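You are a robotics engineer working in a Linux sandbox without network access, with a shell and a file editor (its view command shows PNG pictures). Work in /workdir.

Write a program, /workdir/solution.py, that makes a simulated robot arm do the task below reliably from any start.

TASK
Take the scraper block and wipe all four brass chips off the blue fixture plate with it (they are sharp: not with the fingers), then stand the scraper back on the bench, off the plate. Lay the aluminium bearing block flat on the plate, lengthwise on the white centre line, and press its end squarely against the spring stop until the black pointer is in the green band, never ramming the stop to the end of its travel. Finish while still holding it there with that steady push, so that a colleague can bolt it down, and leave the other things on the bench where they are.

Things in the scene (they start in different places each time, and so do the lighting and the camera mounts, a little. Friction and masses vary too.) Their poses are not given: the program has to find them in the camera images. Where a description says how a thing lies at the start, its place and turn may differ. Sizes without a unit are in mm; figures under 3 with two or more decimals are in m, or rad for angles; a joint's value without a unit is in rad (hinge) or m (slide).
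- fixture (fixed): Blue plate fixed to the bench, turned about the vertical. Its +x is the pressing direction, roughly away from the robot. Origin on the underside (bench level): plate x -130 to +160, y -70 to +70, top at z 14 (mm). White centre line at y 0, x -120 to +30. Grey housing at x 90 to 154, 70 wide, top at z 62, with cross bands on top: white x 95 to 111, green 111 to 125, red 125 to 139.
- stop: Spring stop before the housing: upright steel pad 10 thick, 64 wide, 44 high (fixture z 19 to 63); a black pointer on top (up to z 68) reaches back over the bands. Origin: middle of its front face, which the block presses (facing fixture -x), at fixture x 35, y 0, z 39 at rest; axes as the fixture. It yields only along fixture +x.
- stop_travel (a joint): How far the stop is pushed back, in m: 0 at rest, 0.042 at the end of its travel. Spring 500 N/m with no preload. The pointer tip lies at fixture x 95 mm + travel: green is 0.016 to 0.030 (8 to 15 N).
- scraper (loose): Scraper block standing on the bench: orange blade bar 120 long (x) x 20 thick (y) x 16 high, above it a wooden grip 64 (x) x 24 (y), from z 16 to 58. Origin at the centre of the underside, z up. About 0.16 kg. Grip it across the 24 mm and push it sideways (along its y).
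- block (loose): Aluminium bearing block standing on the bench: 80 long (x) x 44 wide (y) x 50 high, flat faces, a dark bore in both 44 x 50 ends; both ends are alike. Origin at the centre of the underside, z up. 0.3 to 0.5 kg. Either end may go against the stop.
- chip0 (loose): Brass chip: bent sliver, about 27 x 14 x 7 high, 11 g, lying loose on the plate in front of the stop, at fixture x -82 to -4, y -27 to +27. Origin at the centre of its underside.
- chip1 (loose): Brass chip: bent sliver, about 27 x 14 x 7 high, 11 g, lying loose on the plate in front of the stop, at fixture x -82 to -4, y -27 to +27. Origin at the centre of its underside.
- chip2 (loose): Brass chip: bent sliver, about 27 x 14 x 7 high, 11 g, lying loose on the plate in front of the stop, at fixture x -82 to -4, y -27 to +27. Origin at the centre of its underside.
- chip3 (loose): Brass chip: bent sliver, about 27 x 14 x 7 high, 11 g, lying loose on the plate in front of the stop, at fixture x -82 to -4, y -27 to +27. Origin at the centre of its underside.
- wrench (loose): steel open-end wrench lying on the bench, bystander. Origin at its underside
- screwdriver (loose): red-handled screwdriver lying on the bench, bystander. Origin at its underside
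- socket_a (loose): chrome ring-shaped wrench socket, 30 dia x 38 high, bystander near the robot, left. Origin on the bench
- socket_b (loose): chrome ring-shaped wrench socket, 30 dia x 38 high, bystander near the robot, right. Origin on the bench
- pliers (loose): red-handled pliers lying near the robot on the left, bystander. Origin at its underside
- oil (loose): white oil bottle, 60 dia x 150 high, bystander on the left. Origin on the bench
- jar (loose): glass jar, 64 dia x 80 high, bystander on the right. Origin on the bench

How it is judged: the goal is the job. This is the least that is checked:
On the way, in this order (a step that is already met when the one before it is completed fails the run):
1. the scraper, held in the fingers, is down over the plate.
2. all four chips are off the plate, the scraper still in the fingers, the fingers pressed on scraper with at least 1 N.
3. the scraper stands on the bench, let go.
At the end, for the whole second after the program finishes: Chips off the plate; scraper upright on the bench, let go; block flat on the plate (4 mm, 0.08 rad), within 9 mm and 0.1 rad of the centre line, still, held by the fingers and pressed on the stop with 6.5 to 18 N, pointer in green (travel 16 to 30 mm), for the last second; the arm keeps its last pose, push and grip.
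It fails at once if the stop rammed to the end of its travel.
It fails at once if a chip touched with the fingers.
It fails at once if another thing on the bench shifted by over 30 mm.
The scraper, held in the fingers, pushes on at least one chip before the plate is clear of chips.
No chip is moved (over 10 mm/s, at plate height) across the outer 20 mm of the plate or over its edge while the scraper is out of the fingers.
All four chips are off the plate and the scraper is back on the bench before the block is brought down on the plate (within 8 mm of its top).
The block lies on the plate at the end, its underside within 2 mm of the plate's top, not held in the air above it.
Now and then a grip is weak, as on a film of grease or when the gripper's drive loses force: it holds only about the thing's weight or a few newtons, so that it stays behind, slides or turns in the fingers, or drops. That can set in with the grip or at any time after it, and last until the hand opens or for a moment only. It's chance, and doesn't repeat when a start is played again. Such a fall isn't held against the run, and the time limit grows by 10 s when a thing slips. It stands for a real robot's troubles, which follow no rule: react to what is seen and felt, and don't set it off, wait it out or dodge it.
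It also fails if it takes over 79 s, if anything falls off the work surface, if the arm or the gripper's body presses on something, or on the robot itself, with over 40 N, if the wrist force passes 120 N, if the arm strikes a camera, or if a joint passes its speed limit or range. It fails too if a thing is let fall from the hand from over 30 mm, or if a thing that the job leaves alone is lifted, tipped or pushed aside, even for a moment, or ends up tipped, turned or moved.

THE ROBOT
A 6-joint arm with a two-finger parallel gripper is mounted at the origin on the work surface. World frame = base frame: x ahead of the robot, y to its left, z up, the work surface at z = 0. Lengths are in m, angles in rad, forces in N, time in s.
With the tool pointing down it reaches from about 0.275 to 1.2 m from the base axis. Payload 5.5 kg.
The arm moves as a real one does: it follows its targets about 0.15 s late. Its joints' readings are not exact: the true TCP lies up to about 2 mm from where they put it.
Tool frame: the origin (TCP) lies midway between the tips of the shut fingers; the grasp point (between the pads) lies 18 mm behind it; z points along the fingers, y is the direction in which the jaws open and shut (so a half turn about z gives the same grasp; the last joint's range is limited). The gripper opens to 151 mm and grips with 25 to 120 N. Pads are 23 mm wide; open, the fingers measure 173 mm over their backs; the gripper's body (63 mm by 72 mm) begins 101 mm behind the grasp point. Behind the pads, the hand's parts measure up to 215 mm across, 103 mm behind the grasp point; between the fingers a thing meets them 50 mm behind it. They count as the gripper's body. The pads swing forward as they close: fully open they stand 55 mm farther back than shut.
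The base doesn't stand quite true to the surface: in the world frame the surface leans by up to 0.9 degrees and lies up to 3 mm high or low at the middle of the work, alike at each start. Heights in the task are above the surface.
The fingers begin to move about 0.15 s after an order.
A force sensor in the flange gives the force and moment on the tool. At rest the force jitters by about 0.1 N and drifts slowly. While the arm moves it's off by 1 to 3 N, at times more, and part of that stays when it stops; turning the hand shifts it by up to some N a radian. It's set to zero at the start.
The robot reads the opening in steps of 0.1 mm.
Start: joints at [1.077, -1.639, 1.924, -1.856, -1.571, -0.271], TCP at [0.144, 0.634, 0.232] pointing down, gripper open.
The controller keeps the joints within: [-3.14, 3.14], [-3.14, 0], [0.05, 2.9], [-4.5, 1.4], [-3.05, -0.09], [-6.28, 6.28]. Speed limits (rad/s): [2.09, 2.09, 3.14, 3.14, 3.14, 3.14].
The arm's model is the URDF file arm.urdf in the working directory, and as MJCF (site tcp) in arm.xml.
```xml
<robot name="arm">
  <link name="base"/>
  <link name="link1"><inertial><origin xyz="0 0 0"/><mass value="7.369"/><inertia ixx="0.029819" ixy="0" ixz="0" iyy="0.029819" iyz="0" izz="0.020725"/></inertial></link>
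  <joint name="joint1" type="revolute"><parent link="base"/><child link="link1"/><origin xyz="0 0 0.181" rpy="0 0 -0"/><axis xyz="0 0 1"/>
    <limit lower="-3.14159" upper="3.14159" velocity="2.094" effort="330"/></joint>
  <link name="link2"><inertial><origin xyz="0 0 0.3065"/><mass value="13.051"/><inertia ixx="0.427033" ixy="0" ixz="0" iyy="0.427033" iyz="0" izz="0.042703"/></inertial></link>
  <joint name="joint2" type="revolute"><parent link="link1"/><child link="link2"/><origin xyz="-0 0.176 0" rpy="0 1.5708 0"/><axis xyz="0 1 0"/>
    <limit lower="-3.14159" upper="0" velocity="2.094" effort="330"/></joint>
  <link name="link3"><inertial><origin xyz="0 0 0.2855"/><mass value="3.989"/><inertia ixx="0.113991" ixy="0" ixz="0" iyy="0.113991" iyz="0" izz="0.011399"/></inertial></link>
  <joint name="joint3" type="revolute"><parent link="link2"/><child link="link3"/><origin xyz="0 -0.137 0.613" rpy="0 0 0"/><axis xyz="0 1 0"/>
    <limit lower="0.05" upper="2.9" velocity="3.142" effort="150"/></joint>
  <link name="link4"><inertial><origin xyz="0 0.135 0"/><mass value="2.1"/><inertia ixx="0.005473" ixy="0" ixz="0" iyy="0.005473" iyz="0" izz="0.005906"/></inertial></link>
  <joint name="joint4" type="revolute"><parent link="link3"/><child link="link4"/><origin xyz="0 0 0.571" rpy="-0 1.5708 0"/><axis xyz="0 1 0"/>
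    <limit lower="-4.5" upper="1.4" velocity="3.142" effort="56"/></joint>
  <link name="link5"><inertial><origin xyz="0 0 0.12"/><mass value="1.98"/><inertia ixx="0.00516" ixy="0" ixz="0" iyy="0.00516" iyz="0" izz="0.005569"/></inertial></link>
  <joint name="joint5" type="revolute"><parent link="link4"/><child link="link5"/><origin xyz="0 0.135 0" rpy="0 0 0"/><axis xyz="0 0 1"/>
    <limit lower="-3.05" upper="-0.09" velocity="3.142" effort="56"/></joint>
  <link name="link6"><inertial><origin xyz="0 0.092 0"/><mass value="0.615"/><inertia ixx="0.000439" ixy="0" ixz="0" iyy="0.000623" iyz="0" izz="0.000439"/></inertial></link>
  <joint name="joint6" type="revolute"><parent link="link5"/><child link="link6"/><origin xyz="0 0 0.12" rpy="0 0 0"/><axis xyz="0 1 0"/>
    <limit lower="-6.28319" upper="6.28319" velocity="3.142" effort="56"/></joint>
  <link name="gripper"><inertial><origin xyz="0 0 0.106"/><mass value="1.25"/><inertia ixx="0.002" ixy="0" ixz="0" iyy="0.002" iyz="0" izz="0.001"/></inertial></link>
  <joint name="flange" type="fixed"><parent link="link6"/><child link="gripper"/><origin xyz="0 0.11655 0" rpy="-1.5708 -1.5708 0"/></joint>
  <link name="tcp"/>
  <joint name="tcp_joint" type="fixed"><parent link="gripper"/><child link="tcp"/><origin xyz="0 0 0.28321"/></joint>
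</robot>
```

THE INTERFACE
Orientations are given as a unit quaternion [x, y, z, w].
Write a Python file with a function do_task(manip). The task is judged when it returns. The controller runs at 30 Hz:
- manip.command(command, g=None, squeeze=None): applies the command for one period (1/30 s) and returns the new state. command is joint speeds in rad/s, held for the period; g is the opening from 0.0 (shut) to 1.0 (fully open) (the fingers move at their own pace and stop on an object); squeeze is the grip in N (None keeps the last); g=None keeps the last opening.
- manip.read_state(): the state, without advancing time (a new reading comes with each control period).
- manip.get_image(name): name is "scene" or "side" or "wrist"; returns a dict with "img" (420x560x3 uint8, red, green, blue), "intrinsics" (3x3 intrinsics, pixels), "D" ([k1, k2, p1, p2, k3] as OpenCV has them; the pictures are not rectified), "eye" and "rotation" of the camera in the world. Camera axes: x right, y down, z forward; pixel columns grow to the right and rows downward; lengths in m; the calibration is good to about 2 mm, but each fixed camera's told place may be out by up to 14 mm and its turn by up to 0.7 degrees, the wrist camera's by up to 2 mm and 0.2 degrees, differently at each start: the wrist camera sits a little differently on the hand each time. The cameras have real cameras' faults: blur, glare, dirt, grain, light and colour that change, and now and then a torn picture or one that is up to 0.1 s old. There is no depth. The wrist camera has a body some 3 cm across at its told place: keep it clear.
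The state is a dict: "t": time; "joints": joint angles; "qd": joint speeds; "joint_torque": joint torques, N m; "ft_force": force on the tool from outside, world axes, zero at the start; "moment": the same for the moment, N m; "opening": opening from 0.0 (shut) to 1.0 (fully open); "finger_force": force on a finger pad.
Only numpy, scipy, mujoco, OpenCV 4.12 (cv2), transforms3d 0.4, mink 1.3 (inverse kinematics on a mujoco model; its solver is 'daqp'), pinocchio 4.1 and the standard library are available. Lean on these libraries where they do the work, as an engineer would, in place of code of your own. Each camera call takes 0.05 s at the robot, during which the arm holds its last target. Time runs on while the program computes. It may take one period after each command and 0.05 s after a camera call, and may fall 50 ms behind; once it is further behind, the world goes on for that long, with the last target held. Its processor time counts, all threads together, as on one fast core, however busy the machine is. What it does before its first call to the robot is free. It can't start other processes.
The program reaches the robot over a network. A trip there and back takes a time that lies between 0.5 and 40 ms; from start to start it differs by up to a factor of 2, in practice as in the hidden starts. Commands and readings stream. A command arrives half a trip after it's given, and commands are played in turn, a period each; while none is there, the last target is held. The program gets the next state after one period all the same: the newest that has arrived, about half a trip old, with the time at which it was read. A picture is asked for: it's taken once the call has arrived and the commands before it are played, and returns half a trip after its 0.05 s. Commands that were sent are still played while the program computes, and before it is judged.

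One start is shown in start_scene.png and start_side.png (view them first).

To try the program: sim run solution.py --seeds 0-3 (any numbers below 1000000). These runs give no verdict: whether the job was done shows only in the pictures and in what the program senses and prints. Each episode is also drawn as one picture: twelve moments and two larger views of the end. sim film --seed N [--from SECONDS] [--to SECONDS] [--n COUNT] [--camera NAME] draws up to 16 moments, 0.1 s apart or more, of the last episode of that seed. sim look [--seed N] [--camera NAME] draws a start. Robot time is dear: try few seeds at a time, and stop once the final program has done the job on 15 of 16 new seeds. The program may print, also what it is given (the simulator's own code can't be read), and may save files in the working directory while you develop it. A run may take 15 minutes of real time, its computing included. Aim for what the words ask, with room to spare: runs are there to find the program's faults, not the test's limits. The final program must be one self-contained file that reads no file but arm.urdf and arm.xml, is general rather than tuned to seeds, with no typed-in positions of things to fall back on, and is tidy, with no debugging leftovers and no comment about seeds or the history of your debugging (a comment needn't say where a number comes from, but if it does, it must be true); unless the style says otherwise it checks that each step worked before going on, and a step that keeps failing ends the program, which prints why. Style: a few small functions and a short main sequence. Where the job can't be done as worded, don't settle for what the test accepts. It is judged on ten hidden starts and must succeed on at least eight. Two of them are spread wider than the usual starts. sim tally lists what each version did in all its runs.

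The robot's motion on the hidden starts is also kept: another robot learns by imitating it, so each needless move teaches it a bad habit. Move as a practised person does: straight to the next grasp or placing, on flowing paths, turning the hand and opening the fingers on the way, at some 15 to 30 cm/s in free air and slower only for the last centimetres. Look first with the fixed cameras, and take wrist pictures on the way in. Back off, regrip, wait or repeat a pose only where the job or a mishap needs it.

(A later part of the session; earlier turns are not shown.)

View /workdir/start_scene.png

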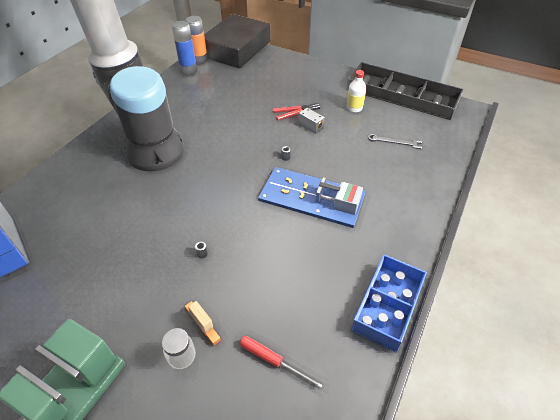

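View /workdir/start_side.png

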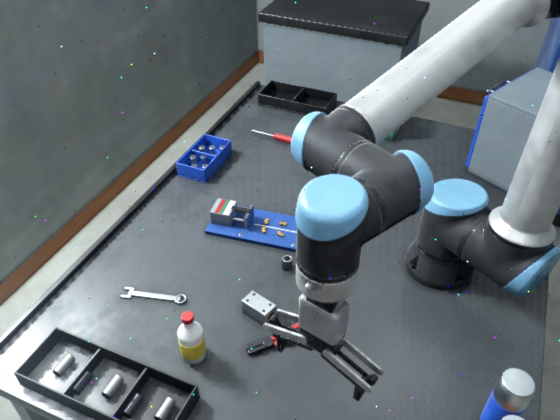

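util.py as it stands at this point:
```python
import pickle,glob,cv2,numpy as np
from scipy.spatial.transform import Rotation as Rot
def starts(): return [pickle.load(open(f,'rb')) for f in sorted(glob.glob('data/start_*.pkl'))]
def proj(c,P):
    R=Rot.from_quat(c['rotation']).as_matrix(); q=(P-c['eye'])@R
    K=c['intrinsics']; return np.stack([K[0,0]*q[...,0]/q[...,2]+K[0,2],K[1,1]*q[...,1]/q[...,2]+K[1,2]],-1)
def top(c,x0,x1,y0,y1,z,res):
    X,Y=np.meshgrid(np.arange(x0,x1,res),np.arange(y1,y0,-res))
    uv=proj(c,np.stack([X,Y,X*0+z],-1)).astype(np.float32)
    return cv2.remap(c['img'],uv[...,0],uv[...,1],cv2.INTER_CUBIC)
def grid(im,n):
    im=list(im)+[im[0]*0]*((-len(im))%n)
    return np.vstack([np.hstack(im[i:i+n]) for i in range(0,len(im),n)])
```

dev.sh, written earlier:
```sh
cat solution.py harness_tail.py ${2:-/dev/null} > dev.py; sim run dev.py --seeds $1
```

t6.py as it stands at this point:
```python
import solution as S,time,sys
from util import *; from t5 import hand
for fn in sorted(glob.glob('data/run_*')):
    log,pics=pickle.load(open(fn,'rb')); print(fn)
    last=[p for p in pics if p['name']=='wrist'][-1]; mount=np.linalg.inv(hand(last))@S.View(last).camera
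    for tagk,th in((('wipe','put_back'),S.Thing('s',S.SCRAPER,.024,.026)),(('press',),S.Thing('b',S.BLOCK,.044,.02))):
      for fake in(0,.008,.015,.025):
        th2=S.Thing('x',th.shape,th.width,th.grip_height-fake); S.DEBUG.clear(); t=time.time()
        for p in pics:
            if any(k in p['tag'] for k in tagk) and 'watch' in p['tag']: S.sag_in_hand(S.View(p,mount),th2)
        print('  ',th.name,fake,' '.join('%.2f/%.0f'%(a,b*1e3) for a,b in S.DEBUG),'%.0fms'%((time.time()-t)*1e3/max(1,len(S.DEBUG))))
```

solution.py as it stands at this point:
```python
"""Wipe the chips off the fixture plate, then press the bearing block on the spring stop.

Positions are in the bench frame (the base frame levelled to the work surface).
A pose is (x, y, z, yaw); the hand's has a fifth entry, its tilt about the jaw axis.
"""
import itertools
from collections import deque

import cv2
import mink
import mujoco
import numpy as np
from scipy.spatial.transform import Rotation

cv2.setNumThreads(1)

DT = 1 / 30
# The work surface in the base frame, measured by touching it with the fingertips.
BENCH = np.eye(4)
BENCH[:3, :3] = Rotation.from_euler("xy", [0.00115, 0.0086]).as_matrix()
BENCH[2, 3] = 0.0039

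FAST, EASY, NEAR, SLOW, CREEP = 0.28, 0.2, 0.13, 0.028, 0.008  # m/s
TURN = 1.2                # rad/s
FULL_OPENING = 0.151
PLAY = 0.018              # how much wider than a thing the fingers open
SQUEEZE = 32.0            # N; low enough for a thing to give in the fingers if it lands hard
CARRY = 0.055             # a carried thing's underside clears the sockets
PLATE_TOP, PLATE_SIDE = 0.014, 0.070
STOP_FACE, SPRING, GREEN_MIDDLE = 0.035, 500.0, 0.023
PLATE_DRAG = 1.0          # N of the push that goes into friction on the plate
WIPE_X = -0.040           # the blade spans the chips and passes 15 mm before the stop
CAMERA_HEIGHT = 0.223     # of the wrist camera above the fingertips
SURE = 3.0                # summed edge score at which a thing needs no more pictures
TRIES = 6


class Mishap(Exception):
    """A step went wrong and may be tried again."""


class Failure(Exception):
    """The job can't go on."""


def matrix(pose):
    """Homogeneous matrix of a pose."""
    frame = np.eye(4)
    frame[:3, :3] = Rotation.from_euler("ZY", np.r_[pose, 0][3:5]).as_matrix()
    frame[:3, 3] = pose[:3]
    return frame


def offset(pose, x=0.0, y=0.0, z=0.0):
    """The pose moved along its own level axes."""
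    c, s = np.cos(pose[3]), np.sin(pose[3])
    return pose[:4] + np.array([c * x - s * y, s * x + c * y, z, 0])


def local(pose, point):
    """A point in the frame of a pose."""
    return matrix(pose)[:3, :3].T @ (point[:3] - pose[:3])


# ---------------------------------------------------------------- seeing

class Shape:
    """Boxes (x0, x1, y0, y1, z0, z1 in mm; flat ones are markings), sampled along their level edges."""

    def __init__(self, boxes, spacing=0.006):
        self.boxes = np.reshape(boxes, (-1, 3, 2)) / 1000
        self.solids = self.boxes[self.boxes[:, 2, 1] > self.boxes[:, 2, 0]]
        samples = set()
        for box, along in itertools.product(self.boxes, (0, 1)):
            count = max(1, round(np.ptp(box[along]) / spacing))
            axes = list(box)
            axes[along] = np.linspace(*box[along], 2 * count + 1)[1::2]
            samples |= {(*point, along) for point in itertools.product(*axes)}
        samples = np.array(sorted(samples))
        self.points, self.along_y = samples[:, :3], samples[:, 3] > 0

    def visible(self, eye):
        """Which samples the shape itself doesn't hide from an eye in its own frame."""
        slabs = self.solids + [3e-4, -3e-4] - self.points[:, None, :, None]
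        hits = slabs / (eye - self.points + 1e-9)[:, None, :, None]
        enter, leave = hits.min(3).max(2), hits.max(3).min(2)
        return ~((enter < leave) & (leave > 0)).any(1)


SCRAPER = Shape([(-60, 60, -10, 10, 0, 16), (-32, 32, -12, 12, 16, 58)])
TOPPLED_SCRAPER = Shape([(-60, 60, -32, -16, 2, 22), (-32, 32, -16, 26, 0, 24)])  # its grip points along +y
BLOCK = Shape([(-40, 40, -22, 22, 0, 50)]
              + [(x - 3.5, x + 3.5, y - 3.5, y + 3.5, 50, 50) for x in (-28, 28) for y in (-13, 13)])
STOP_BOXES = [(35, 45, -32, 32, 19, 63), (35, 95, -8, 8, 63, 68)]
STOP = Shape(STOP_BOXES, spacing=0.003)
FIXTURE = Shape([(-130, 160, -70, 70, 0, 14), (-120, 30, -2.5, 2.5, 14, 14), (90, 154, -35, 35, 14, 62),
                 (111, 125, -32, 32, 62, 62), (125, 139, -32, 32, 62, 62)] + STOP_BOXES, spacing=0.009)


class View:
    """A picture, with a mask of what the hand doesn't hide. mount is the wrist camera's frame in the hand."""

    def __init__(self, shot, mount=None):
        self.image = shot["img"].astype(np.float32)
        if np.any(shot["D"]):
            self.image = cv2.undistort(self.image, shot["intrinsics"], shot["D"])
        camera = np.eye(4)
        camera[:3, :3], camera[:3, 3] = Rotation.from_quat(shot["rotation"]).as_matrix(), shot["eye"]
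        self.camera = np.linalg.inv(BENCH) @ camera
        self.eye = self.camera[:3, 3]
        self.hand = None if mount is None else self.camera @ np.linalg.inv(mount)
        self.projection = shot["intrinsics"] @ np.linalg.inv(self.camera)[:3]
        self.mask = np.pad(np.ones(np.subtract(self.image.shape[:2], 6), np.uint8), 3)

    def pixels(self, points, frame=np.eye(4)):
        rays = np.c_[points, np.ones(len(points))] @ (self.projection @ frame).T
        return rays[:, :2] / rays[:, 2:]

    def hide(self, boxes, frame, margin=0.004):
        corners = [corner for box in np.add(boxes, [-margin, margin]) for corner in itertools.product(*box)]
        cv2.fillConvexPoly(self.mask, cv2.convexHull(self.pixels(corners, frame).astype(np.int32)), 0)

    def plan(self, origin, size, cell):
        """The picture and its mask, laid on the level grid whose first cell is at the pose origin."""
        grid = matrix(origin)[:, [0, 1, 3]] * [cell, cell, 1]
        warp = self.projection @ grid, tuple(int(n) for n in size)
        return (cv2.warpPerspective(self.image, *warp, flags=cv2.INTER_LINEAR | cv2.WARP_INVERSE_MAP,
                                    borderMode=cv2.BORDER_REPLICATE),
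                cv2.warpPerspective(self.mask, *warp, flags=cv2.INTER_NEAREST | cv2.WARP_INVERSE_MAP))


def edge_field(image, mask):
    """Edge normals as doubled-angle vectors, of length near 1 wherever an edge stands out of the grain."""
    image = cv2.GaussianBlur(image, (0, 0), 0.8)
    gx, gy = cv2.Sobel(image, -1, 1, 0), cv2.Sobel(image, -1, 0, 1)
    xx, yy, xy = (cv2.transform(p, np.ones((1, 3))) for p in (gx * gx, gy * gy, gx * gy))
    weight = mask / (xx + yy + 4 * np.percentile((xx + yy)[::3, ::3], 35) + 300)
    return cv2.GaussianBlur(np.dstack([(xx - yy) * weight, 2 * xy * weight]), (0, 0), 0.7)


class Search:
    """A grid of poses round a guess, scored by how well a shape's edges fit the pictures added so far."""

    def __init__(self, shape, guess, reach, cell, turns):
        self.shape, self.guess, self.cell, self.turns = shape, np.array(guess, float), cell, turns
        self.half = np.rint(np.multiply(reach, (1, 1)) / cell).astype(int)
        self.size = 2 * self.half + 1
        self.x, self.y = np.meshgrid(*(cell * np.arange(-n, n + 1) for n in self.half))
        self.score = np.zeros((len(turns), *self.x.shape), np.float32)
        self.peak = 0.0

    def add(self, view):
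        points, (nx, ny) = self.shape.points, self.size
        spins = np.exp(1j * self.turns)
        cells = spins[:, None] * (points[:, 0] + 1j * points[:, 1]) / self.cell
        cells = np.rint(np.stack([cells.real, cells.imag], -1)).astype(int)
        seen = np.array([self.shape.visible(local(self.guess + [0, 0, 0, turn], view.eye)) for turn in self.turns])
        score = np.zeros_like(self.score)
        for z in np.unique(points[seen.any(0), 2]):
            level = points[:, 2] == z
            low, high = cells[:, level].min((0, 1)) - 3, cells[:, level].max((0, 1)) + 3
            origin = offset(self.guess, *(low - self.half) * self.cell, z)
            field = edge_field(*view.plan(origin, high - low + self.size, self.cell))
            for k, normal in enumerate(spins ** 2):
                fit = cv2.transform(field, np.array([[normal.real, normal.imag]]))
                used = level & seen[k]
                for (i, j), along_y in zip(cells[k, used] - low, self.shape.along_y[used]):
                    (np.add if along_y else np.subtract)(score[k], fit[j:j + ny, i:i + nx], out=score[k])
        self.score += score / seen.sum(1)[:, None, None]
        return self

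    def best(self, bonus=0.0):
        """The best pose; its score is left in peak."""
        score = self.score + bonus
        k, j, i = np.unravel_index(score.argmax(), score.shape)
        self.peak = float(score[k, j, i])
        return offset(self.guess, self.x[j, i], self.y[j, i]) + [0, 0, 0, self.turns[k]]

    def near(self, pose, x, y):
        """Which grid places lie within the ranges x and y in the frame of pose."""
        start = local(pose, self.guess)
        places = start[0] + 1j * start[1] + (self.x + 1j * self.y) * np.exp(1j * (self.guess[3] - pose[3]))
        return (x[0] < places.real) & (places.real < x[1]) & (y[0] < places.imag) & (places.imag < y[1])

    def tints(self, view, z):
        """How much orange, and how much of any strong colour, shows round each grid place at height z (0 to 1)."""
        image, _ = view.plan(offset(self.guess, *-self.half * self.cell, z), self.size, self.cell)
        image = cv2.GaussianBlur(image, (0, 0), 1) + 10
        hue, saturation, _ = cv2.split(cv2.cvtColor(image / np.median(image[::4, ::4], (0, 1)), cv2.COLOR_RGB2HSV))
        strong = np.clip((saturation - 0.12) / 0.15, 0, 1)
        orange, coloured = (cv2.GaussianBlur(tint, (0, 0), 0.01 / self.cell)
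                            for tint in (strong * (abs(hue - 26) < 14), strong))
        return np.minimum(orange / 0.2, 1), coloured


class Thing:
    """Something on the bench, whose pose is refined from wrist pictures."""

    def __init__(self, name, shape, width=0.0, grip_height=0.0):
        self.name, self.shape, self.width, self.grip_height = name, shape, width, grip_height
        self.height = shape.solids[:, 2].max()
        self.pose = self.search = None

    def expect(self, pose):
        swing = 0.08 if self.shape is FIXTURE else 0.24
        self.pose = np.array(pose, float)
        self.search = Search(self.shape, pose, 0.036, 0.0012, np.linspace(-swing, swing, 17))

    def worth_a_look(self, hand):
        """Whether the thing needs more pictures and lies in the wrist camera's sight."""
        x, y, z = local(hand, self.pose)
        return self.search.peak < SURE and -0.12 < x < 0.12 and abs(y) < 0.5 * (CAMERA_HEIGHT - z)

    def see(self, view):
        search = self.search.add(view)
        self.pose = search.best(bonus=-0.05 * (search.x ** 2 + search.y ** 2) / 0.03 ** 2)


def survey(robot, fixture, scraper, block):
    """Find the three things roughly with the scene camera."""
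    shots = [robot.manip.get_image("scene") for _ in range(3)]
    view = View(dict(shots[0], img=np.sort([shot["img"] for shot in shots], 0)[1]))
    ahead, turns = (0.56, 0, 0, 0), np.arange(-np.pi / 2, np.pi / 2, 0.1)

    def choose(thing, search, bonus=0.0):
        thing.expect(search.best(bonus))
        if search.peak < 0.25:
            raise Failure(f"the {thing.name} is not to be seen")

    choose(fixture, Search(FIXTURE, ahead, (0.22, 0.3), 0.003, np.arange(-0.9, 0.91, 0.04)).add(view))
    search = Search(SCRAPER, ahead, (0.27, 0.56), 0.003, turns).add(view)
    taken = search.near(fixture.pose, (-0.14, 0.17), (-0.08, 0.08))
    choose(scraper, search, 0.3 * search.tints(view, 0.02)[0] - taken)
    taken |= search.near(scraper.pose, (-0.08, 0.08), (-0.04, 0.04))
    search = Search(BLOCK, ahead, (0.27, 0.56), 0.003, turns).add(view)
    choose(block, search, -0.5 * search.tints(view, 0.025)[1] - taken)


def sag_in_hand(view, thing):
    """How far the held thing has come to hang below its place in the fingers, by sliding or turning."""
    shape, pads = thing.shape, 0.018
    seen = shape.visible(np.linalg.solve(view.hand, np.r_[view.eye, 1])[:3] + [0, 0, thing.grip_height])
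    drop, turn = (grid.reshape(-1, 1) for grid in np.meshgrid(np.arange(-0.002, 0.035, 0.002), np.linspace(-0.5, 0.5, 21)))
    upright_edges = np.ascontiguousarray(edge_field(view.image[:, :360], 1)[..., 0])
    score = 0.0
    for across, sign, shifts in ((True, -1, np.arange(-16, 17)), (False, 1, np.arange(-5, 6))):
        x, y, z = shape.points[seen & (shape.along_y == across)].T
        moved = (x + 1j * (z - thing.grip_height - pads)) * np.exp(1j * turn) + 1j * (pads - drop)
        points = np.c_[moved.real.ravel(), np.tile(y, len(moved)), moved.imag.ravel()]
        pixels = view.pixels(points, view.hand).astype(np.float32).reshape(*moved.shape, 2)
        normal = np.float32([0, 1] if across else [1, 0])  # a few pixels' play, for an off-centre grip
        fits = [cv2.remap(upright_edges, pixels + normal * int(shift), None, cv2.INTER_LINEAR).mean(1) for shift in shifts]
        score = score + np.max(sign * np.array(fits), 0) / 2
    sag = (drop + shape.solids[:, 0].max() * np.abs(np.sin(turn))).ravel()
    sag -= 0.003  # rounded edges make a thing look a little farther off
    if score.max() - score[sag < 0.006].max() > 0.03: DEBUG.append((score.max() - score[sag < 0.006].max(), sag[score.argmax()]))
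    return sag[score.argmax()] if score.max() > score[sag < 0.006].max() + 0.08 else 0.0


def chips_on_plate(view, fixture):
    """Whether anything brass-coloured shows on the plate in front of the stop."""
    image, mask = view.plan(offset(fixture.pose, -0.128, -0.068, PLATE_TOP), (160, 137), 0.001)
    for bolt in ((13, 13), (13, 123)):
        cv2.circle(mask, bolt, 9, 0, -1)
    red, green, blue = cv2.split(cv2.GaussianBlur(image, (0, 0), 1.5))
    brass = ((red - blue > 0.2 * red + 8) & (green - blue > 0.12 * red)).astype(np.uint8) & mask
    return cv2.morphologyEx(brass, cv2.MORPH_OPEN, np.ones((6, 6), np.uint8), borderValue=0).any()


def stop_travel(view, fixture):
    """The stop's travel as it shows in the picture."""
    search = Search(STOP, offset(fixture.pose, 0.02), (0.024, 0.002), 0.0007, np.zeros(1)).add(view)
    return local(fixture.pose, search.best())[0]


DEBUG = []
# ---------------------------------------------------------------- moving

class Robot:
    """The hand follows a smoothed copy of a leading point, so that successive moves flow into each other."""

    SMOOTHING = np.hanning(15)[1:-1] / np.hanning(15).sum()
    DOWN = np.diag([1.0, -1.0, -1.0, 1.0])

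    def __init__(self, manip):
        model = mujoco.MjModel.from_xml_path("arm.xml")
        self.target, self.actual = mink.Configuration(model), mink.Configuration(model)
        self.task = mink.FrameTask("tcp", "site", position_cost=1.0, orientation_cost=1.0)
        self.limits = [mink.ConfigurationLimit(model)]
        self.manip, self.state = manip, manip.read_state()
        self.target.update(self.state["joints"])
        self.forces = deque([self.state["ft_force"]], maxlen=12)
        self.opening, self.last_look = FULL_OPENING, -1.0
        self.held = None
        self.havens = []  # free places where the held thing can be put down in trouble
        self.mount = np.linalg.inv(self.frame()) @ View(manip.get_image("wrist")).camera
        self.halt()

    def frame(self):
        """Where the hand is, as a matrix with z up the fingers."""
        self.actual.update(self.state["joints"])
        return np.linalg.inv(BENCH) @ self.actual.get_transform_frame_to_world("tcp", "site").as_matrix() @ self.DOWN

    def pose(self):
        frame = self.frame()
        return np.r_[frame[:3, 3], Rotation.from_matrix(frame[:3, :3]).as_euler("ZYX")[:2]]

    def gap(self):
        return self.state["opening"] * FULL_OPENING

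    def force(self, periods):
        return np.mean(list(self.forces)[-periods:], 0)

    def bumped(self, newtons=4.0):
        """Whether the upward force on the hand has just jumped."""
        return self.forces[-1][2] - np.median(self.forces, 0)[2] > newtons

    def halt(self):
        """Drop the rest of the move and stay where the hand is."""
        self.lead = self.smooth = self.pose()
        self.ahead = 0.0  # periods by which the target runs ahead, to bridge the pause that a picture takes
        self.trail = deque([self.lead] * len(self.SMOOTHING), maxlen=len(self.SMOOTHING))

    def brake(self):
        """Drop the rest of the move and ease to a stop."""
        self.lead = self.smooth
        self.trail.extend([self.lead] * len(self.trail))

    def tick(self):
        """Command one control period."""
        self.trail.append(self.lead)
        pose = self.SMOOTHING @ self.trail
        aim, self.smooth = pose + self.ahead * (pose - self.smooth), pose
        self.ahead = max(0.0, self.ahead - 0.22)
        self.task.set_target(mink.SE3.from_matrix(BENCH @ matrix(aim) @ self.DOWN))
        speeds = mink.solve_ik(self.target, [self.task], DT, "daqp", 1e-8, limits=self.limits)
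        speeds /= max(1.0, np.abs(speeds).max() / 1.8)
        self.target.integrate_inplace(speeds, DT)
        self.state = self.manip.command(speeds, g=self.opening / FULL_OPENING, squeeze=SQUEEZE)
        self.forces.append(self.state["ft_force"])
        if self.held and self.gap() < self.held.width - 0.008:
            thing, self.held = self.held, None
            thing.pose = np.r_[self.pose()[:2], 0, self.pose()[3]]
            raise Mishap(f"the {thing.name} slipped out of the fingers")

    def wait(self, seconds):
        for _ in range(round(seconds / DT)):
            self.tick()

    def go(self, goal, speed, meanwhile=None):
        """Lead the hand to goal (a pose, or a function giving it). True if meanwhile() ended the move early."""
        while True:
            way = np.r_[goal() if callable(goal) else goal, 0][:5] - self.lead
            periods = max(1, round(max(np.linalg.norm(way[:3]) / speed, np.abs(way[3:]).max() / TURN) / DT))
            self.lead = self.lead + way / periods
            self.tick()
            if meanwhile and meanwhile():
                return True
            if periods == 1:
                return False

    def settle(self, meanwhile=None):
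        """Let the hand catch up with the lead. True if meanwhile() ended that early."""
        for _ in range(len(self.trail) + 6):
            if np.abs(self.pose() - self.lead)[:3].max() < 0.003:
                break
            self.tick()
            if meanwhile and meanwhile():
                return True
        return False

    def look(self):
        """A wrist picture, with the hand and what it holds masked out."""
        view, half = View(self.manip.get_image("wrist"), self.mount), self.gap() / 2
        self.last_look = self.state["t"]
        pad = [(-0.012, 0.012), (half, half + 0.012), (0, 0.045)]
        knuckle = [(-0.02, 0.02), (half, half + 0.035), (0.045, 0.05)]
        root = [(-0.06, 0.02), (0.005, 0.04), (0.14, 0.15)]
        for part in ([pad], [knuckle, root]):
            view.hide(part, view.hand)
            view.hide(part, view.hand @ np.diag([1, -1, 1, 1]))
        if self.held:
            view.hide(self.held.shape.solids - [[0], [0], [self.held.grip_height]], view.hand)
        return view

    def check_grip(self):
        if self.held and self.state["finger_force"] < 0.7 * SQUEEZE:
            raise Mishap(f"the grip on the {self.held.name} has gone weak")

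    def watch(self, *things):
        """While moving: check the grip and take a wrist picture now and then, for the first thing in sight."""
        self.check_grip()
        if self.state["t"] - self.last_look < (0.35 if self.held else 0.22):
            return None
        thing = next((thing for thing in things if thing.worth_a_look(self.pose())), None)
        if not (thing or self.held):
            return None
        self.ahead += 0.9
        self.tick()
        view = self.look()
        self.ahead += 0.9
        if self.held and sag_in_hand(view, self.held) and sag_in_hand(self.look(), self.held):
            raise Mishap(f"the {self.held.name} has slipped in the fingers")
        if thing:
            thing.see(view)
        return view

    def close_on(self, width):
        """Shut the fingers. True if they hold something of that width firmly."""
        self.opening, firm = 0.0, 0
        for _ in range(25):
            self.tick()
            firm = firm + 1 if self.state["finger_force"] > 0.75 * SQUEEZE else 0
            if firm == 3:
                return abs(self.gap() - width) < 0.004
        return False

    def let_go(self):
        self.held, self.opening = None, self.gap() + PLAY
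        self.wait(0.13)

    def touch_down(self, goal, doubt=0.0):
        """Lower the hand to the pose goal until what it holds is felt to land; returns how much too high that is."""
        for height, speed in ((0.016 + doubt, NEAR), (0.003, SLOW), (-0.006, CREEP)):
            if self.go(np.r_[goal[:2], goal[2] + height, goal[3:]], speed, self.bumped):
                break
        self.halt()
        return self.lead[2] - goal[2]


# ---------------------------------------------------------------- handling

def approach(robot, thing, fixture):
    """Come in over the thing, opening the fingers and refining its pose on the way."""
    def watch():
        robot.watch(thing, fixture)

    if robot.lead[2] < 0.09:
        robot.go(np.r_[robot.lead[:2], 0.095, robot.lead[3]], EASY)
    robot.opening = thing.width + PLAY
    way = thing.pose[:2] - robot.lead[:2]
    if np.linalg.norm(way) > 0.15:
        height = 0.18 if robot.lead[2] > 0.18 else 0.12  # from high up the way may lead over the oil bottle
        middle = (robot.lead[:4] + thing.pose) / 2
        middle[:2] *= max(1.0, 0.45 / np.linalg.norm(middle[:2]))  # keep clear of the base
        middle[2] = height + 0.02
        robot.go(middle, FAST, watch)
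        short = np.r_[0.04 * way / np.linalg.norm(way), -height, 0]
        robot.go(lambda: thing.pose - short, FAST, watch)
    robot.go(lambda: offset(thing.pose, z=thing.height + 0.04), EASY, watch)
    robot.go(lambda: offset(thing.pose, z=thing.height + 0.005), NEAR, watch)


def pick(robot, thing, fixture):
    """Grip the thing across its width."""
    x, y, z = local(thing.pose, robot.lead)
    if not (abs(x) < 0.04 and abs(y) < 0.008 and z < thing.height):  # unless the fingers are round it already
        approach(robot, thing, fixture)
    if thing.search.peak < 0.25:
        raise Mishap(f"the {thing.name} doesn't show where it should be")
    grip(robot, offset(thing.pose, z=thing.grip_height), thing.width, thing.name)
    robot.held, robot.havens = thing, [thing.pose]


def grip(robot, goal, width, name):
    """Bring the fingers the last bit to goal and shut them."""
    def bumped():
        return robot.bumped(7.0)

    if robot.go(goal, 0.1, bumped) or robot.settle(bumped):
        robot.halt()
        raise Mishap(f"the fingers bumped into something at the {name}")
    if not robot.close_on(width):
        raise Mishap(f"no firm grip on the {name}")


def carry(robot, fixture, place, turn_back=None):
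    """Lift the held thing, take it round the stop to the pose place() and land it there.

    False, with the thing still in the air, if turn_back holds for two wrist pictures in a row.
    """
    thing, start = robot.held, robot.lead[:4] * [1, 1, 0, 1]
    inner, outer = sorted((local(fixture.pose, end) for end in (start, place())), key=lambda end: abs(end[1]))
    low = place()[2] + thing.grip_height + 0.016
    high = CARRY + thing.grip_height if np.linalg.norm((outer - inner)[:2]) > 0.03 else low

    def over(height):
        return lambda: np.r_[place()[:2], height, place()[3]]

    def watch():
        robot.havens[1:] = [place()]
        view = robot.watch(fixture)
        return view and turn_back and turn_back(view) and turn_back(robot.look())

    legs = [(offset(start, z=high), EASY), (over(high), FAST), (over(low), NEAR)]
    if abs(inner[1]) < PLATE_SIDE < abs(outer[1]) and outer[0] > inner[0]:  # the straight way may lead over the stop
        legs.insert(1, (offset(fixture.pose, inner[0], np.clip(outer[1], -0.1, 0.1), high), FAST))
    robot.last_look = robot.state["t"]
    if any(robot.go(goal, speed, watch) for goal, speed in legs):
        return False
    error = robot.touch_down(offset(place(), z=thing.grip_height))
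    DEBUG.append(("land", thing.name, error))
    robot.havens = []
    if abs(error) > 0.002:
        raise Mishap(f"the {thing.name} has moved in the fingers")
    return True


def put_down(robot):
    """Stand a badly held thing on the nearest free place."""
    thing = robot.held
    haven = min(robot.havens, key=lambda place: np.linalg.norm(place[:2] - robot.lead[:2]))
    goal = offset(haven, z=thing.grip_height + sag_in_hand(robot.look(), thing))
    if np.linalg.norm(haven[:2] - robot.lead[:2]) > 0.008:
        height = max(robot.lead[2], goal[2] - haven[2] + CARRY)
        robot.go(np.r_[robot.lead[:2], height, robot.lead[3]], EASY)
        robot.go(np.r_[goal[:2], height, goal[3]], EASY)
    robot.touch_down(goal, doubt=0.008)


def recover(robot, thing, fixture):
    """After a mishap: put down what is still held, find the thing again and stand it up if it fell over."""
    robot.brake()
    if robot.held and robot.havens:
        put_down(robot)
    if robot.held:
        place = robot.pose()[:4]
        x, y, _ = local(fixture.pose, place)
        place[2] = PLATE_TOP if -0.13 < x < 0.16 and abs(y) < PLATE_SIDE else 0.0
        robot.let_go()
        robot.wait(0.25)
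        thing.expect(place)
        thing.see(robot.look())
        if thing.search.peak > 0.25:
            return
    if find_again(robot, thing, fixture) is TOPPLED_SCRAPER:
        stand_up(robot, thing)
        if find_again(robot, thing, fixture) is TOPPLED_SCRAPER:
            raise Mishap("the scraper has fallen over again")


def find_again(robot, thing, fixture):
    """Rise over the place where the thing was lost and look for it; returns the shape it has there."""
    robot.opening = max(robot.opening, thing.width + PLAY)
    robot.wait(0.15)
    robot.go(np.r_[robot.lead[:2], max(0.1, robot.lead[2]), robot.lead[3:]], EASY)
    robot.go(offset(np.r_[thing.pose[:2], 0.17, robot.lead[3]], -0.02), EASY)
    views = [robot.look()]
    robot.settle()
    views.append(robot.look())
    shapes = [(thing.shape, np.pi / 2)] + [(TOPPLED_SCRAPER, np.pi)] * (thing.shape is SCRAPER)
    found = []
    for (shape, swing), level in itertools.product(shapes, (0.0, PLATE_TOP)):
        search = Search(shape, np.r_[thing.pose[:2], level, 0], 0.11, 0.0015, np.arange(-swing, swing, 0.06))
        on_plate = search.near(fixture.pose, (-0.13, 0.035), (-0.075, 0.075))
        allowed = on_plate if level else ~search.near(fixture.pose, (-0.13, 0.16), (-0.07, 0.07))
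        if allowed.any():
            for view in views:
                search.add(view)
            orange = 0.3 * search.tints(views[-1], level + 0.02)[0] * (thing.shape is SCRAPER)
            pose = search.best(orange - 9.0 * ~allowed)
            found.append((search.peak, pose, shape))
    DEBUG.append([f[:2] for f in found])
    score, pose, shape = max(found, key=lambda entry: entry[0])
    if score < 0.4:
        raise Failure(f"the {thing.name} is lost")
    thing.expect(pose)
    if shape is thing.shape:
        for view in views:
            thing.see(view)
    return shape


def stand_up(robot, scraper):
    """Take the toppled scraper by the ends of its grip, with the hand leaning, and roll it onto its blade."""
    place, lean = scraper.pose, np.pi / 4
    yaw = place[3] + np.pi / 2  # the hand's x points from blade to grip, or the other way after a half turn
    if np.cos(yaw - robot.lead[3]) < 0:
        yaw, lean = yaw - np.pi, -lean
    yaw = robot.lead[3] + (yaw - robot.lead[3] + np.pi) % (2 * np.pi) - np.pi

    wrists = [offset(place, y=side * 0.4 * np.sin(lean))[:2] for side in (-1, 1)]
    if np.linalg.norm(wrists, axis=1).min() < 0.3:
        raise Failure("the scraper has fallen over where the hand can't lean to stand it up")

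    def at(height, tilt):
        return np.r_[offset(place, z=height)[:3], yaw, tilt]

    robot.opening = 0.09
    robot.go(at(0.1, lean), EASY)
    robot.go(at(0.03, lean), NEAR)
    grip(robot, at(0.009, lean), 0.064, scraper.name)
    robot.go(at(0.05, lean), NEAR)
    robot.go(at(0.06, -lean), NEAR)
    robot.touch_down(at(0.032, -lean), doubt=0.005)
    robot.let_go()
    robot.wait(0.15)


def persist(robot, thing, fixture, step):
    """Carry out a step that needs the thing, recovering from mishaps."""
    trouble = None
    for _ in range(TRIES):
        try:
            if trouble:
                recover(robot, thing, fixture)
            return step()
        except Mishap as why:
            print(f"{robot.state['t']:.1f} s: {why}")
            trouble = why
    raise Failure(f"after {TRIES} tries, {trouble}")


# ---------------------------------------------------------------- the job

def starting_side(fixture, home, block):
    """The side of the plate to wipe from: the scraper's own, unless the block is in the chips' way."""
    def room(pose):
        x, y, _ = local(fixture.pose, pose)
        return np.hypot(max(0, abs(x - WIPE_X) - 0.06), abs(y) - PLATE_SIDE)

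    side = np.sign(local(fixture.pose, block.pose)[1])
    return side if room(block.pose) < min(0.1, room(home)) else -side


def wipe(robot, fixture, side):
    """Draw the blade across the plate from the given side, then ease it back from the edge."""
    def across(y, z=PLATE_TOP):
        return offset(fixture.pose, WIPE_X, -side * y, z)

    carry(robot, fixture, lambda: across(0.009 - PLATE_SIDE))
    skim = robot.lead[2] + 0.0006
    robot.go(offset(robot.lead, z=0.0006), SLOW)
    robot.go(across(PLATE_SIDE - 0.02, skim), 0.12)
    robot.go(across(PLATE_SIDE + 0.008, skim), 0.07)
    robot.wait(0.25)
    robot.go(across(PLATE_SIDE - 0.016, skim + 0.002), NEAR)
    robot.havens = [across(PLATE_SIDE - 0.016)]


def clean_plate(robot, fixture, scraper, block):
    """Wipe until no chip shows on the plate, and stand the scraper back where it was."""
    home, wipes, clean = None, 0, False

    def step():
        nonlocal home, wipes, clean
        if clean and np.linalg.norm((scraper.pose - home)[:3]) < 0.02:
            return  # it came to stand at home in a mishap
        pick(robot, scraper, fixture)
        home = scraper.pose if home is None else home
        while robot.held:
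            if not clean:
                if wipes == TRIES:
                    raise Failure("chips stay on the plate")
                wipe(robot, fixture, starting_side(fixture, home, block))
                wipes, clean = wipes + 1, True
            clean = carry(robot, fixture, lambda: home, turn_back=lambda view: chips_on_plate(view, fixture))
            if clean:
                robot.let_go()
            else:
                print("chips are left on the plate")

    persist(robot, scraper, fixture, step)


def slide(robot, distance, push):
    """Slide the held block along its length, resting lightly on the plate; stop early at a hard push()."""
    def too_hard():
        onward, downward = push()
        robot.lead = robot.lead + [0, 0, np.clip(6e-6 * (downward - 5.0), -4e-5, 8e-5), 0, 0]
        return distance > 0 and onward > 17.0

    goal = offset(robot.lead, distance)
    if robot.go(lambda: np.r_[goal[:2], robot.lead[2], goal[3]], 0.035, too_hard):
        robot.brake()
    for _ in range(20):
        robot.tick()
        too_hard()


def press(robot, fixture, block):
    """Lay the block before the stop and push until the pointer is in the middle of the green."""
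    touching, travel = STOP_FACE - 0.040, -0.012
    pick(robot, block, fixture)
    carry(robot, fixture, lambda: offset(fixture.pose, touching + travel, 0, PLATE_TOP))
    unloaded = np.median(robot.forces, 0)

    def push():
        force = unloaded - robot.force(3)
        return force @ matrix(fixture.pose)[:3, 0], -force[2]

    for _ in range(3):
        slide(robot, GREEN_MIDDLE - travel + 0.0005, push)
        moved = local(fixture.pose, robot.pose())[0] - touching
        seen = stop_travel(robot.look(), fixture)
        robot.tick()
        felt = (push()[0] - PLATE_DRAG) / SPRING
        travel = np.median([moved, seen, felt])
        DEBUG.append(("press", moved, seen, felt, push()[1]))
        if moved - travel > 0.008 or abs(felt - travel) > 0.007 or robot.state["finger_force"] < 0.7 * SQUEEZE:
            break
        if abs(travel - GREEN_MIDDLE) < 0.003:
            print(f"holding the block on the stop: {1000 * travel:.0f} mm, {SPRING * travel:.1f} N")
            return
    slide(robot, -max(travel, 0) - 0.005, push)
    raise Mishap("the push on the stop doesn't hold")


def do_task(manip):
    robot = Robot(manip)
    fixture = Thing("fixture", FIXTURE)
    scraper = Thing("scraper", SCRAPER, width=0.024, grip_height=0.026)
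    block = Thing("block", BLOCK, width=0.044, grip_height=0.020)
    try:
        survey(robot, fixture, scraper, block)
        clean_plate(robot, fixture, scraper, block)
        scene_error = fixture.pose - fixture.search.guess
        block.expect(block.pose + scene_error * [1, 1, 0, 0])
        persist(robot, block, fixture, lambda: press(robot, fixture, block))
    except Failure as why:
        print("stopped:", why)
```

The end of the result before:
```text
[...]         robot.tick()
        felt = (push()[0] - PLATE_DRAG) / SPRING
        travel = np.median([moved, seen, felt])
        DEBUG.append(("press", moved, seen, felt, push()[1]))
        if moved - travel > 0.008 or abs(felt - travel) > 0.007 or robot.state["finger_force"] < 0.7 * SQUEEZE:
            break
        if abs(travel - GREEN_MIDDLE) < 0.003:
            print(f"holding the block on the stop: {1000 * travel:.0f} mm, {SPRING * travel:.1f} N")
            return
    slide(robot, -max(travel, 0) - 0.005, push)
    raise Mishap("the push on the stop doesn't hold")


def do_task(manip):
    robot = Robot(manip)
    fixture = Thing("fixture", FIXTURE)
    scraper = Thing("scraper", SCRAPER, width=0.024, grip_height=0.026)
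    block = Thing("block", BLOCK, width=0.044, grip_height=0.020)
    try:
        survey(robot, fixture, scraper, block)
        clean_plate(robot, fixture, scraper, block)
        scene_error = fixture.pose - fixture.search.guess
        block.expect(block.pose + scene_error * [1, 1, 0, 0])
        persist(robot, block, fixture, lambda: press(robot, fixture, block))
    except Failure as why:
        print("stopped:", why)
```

```bash
cd /workdir; python - <<'E'
import re
s=open('solution.py').read()
def rep(a,b):
    global s
    assert s.count(a)==1,a
    s=s.replace(a,b)
def between(a,b,new):
    global s
    i=s.index(a); j=s.index(b,i)
    s=s[:i]+new+s[j:]
s=''.join(l for l in s.splitlines(True) if 'DEBUG' not in l)
rep('''        self.boxes = np.reshape(boxes, (-1, 3, 2)) / 1000
        self.solids = self.boxes[self.boxes[:, 2, 1] > self.boxes[:, 2, 0]]''','''        boxes = np.reshape(boxes, (-1, 3, 2)) / 1000
        self.solids = boxes[boxes[:, 2, 1] > boxes[:, 2, 0]]''')
rep("product(self.boxes,","product(boxes,")
rep("spacing=0.009","spacing=0.011")
rep('''        swing = 0.08 if self.shape is FIXTURE else 0.24
''','''        """Start afresh from a rough pose."""
        turns = np.linspace(-0.07, 0.07, 11) if self.shape is FIXTURE else np.linspace(-0.24, 0.24, 17)
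''')
rep("np.linspace(-swing, swing, 17))","turns)")
rep("SURE = 3.0                # summed edge score at which a thing needs no more pictures","SEEN, SURE = 0.25, 2.5    # edge scores: a thing shows at all; it needs no more pictures")
s=s.replace("peak < 0.25","peak < SEEN").replace("peak > 0.25","peak > SEEN").replace("if score < 0.4:","if score < 2 * SEEN:")
rep('''        cells = spins[:, None]''','''        # Level by level, lay the picture flat and add up its edge field, shifted by each sample's place.
        cells = spins[:, None]''')
rep('''    def hide(self, boxes, frame, margin=0.004):
''','''    def hide(self, boxes, frame, margin=0.004):
        """Mask the hull of the boxes, which are given in that frame."""
''')
between("def sag_in_hand","def chips_on_plate",'''def sag_in_hand(view, thing):
    """How far the held thing has come to hang below its place in the fingers, by sliding or turning."""
    shape, pads = thing.shape, 0.018
    seen = shape.visible(np.linalg.solve(view.hand, np.r_[view.eye, 1])[:3] + [0, 0, thing.grip_height])
    drop, turn = np.reshape(np.meshgrid(np.arange(-0.002, 0.035, 0.002), np.linspace(-0.5, 0.5, 21)), (2, -1, 1))
    upright = np.ascontiguousarray(edge_field(view.image[:, :360], 1)[..., 0])
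    score = 0.0
    # Cross edges and long edges each get some pixels of play along their normal, for an off-centre grip.
    for across, sign, normal, play in ((True, -1, (0, 1), 16), (False, 1, (1, 0), 5)):
        x, y, z = shape.points[seen & (shape.along_y == across)].T
        moved = (x + 1j * (z - thing.grip_height - pads)) * np.exp(1j * turn) + 1j * (pads - drop)
        points = np.c_[moved.real.ravel(), np.tile(y, len(moved)), moved.imag.ravel()]
        pixels = view.pixels(points, view.hand).astype(np.float32).reshape(*moved.shape, 2)
        fits = [sign * cv2.remap(upright, pixels + shift * np.float32(normal), None, cv2.INTER_LINEAR).mean(1)
                for shift in range(-play, play + 1)]
        score = score + np.max(fits, 0) / 2
    sag = (drop + shape.solids[:, 0].max() * np.abs(np.sin(turn))).ravel()
    sag -= 0.003  # a thing that is well held reads about this much
    return sag[score.argmax()] if score.max() > score[sag < 0.006].max() + 0.08 else 0.0


''')
rep('''    image, mask = view.plan(offset(fixture.pose, -0.128''','''    view.hide(FIXTURE.solids[1:], matrix(fixture.pose))
    image, mask = view.plan(offset(fixture.pose, -0.128''')
rep("def bumped(self, newtons=4.0)","def bumped(self, newtons)")
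between("    def close_on","    def let_go",'''    def close_on(self, width):
        """Shut the fingers. True if they have stopped on something of that width."""
        self.opening, pressing = 0.0, 0
        for _ in range(25):
            self.tick()
            pressing = pressing + 1 if self.state["finger_force"] > 0.5 else 0
            if pressing == 3:
                break
        return abs(self.gap() - width) < 0.004

''')
rep('''        for height, speed in ((0.016 + doubt, NEAR), (0.003, SLOW), (-0.006, CREEP)):
            if self.go(np.r_[goal[:2], goal[2] + height, goal[3:]], speed, self.bumped):''','''        for height, speed, newtons in ((0.016 + doubt, NEAR, 7.0), (0.003, SLOW, 5.0), (-0.006, CREEP, 4.0)):
            if self.go(np.r_[goal[:2], goal[2] + height, goal[3:]], speed, lambda: self.bumped(newtons)):''')
rep('''    robot.held, robot.havens = thing, [thing.pose]
''','''    robot.held, robot.havens = thing, []
    robot.check_grip()
    robot.havens = [thing.pose]
''')
rep('''        raise Mishap(f"no firm grip on the {name}")''','''        robot.let_go()
        raise Mishap(f"the fingers didn't close on the {name} as they should")''')
rep('''    def check_grip(self):
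        if self.held and self.state["finger_force"] < 0.7 * SQUEEZE:''','''    def grip_is_weak(self):
        return self.state["finger_force"] < 0.7 * SQUEEZE

    def check_grip(self):
        if self.held and self.grip_is_weak():''')
rep('''robot.state["finger_force"] < 0.7 * SQUEEZE:
            break''','''robot.grip_is_weak():
            break''')
rep("trouble\n        self.mount","trouble; none while it stands\n        self.mount")
between("def slide(","def press(",'''def slide(robot, distance, push):
    """Slide the held block along its length, resting lightly on the plate; stop early at a hard push()."""
    def too_hard():
        onward, downward = push()
        robot.lead = robot.lead + [0, 0, np.clip(6e-6 * (downward - 5.0), -4e-5, 8e-5), 0, 0]
        return distance > 0 and onward > 14.5

    goal = offset(robot.lead, distance)
    robot.go(lambda: np.r_[goal[:2], robot.lead[2], goal[3]], 0.035, too_hard)
    for _ in range(20):
        if too_hard():
            robot.brake()
        robot.tick()


''')
rep("travel = np.median([moved, seen, felt])\n","travel = np.median([moved, seen, felt])  # any one of the three may be wrong\n")
rep("    touching, travel = STOP_FACE - 0.040, -0.012\n","    touching = STOP_FACE - 0.040  # the block's x when its end meets the stop\n    travel = -0.012\n")
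rep("robot.lead[3] + np.pi) % (2 * np.pi) - np.pi\n\n","robot.lead[3] + np.pi) % (2 * np.pi) - np.pi\n")
rep("def recover(robot, thing, fixture):","def recover(robot, thing, fixture):")
open('solution.py','w').write(s)
E
awk 'length>120' solution.py; grep -n -B3 -- '--- moving' solution.py
sed -i '/def fmt/d; /map(fmt,DEBUG)/d' harness_tail.py
cat > inj_misc.py <<'E'
_cmd=_M.command; _c={'n':0,'w':0}
def command(s,c,g=None,squeeze=None):
    t=s.tag()
    if 'slide' in t:
        _c['n']+=1
        if 22<_c['n']<=70: g=.046/.151
    return _cmd(s,c,g,squeeze)
_M.command=command
_wipe=wipe
def wipe(robot,fixture,side):
    _c['w']+=1
    if _c['w']>1: return _wipe(robot,fixture,side)
    carry(robot,fixture,lambda:offset(fixture.pose,WIPE_X,side*.061,PLATE_TOP))
    robot.go(offset(robot.lead,z=.012),NEAR); robot.go(offset(robot.lead,y=-side*.12),NEAR); robot.havens=[offset(fixture.pose,WIPE_X,-side*.06,PLATE_TOP)]
E
sh dev.sh 13-14 inj_misc.py; sh dev.sh 0-1; python - <<'E'
from util import *
import os
for fn in sorted(glob.glob('data/run_*'),key=os.path.getmtime)[-10:]:
    log,pics=pickle.load(open(fn,'rb')); print(fn,{n:[round(p['peak'],1) for p in pics if p.get('thing')==n] for n in('scraper','block','fixture')})
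E
```

```text
277-    return local(fixture.pose, search.best())[0]
278-
279-
280:# ---------------------------------------------------------------- moving
seed 13: ran (38.14 s, 0.62 s of it while the program computed)
  peaks (forces smoothed over 0.04 s; joint_speed as a share of its limit): {'wrist_N': 17.9, 'joint_speed': 0.34}
  printed:
    chips are left on the plate
    32.4 s: the push on the stop doesn't hold
    holding the block on the stop: 22 mm, 10.8 N
    log 73333
seed 14: ran (32.56 s, 0.65 s of it while the program computed)
  peaks (forces smoothed over 0.04 s; joint_speed as a share of its limit): {'wrist_N': 15.9, 'joint_speed': 0.27}
  printed:
    chips are left on the plate
    26.8 s: the push on the stop doesn't hold
    holding the block on the stop: 22 mm, 11.0 N
    log 33702
seed 13 drawn, picture: /workdir/pics/film_75_13.png
seed 14 drawn, picture: /workdir/pics/film_75_14.png
2 run
seed 0: ran (26.92 s, 0.28 s of it while the program computed)
  peaks (forces smoothed over 0.04 s; joint_speed as a share of its limit): {'wrist_N': 17.17, 'joint_speed': 0.34}
  printed:
    holding the block on the stop: 21 mm, 10.7 N
    log 71448
seed 1: ran (24.78 s, 0.72 s of it while the program computed)
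  peaks (forces smoothed over 0.04 s; joint_speed as a share of its limit): {'wrist_N': 16.53, 'joint_speed': 0.3}
  printed:
    holding the block on the stop: 22 mm, 10.9 N
    log 29506
seed 0 drawn, picture: /workdir/pics/film_77_0.png
seed 1 drawn, picture: /workdir/pics/film_77_1.png
2 run
data/run_39239.pkl {'scraper': [0.8, 1.7, 2.6, 3.4], 'block': [0.9, 1.7, 2.4, 3.1], 'fixture': [0.2, 0.5, 0.7, 0.9, 1.1, 1.3, 1.6, 1.9, 2.2, 2.4]}
data/run_40486.pkl {'scraper': [0.7, 1.3, 1.8, 2.4, 3.1], 'block': [0.4, 0.6, 0.9, 1.3], 'fixture': [0.3, 0.6, 0.9, 1.1, 1.3, 1.6, 1.9, 2.1, 2.3, 2.5]}
data/run_34343.pkl {'scraper': [0.6, 1.1, 1.7, 2.3, 3.0], 'block': [0.8, 1.4, 2.0, 2.7], 'fixture': [0.4, 0.8, 1.3, 1.7, 2.0, 2.2, 2.3, 2.5, 2.8, 3.1]}
data/run_17691.pkl {'scraper': [0.7, 1.4, 2.1, 2.7, 3.3, 0.4], 'block': [0.5, 0.7, 1.2, 1.9, 2.6], 'fixture': [0.3, 0.8, 1.2, 1.6, 2.0, 2.1, 2.3, 2.5, 2.7, 2.9, 3.1]}
data/run_17410.pkl {'scraper': [0.7, 1.5, 2.3, 3.1], 'block': [0.8, 1.4, 2.1, 2.8, 3.5], 'fixture': [0.3, 0.5, 0.7, 1.0, 1.3, 1.6, 2.1, 2.5, 2.9, 3.2]}
data/run_27794.pkl {'scraper': [0.8, 1.6, 2.5, 3.2], 'block': [0.5, 0.8, 1.3, 2.0, 2.9], 'fixture': [0.5, 1.1, 1.5, 1.9, 2.3, 2.6, 2.8, 3.0]}
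data/run_33702.pkl {'scraper': [0.5, 1.2, 2.0, 2.8], 'block': [0.8, 1.4, 2.0, 2.7, 0.3], 'fixture': [0.3, 0.6, 0.8, 1.1, 1.3, 1.6, 1.8, 2.1, 2.3, 2.5]}
data/run_73333.pkl {'scraper': [0.5, 1.1, 1.9, 2.7], 'block': [0.7, 1.3, 2.0, 2.8, 0.3], 'fixture': [0.4, 0.7, 1.0, 1.3, 1.6, 1.8, 2.1, 2.3, 2.6]}
data/run_29506.pkl {'scraper': [0.9, 1.7, 2.6], 'block': [0.3, 0.6, 0.9, 1.4, 2.0], 'fixture': [0.3, 0.6, 0.8, 1.1, 1.3, 1.6, 1.9, 2.1, 2.4, 2.6]}
data/run_71448.pkl {'scraper': [0.7, 1.3, 1.6, 2.0, 2.3, 2.8], 'block': [0.0, 0.3, 0.7, 1.1, 1.4, 1.8], 'fixture': [0.3, 0.5, 0.8, 1.0, 1.2, 1.3, 1.6, 1.8, 1.9, 2.1, 2.3, 2.7]}
```

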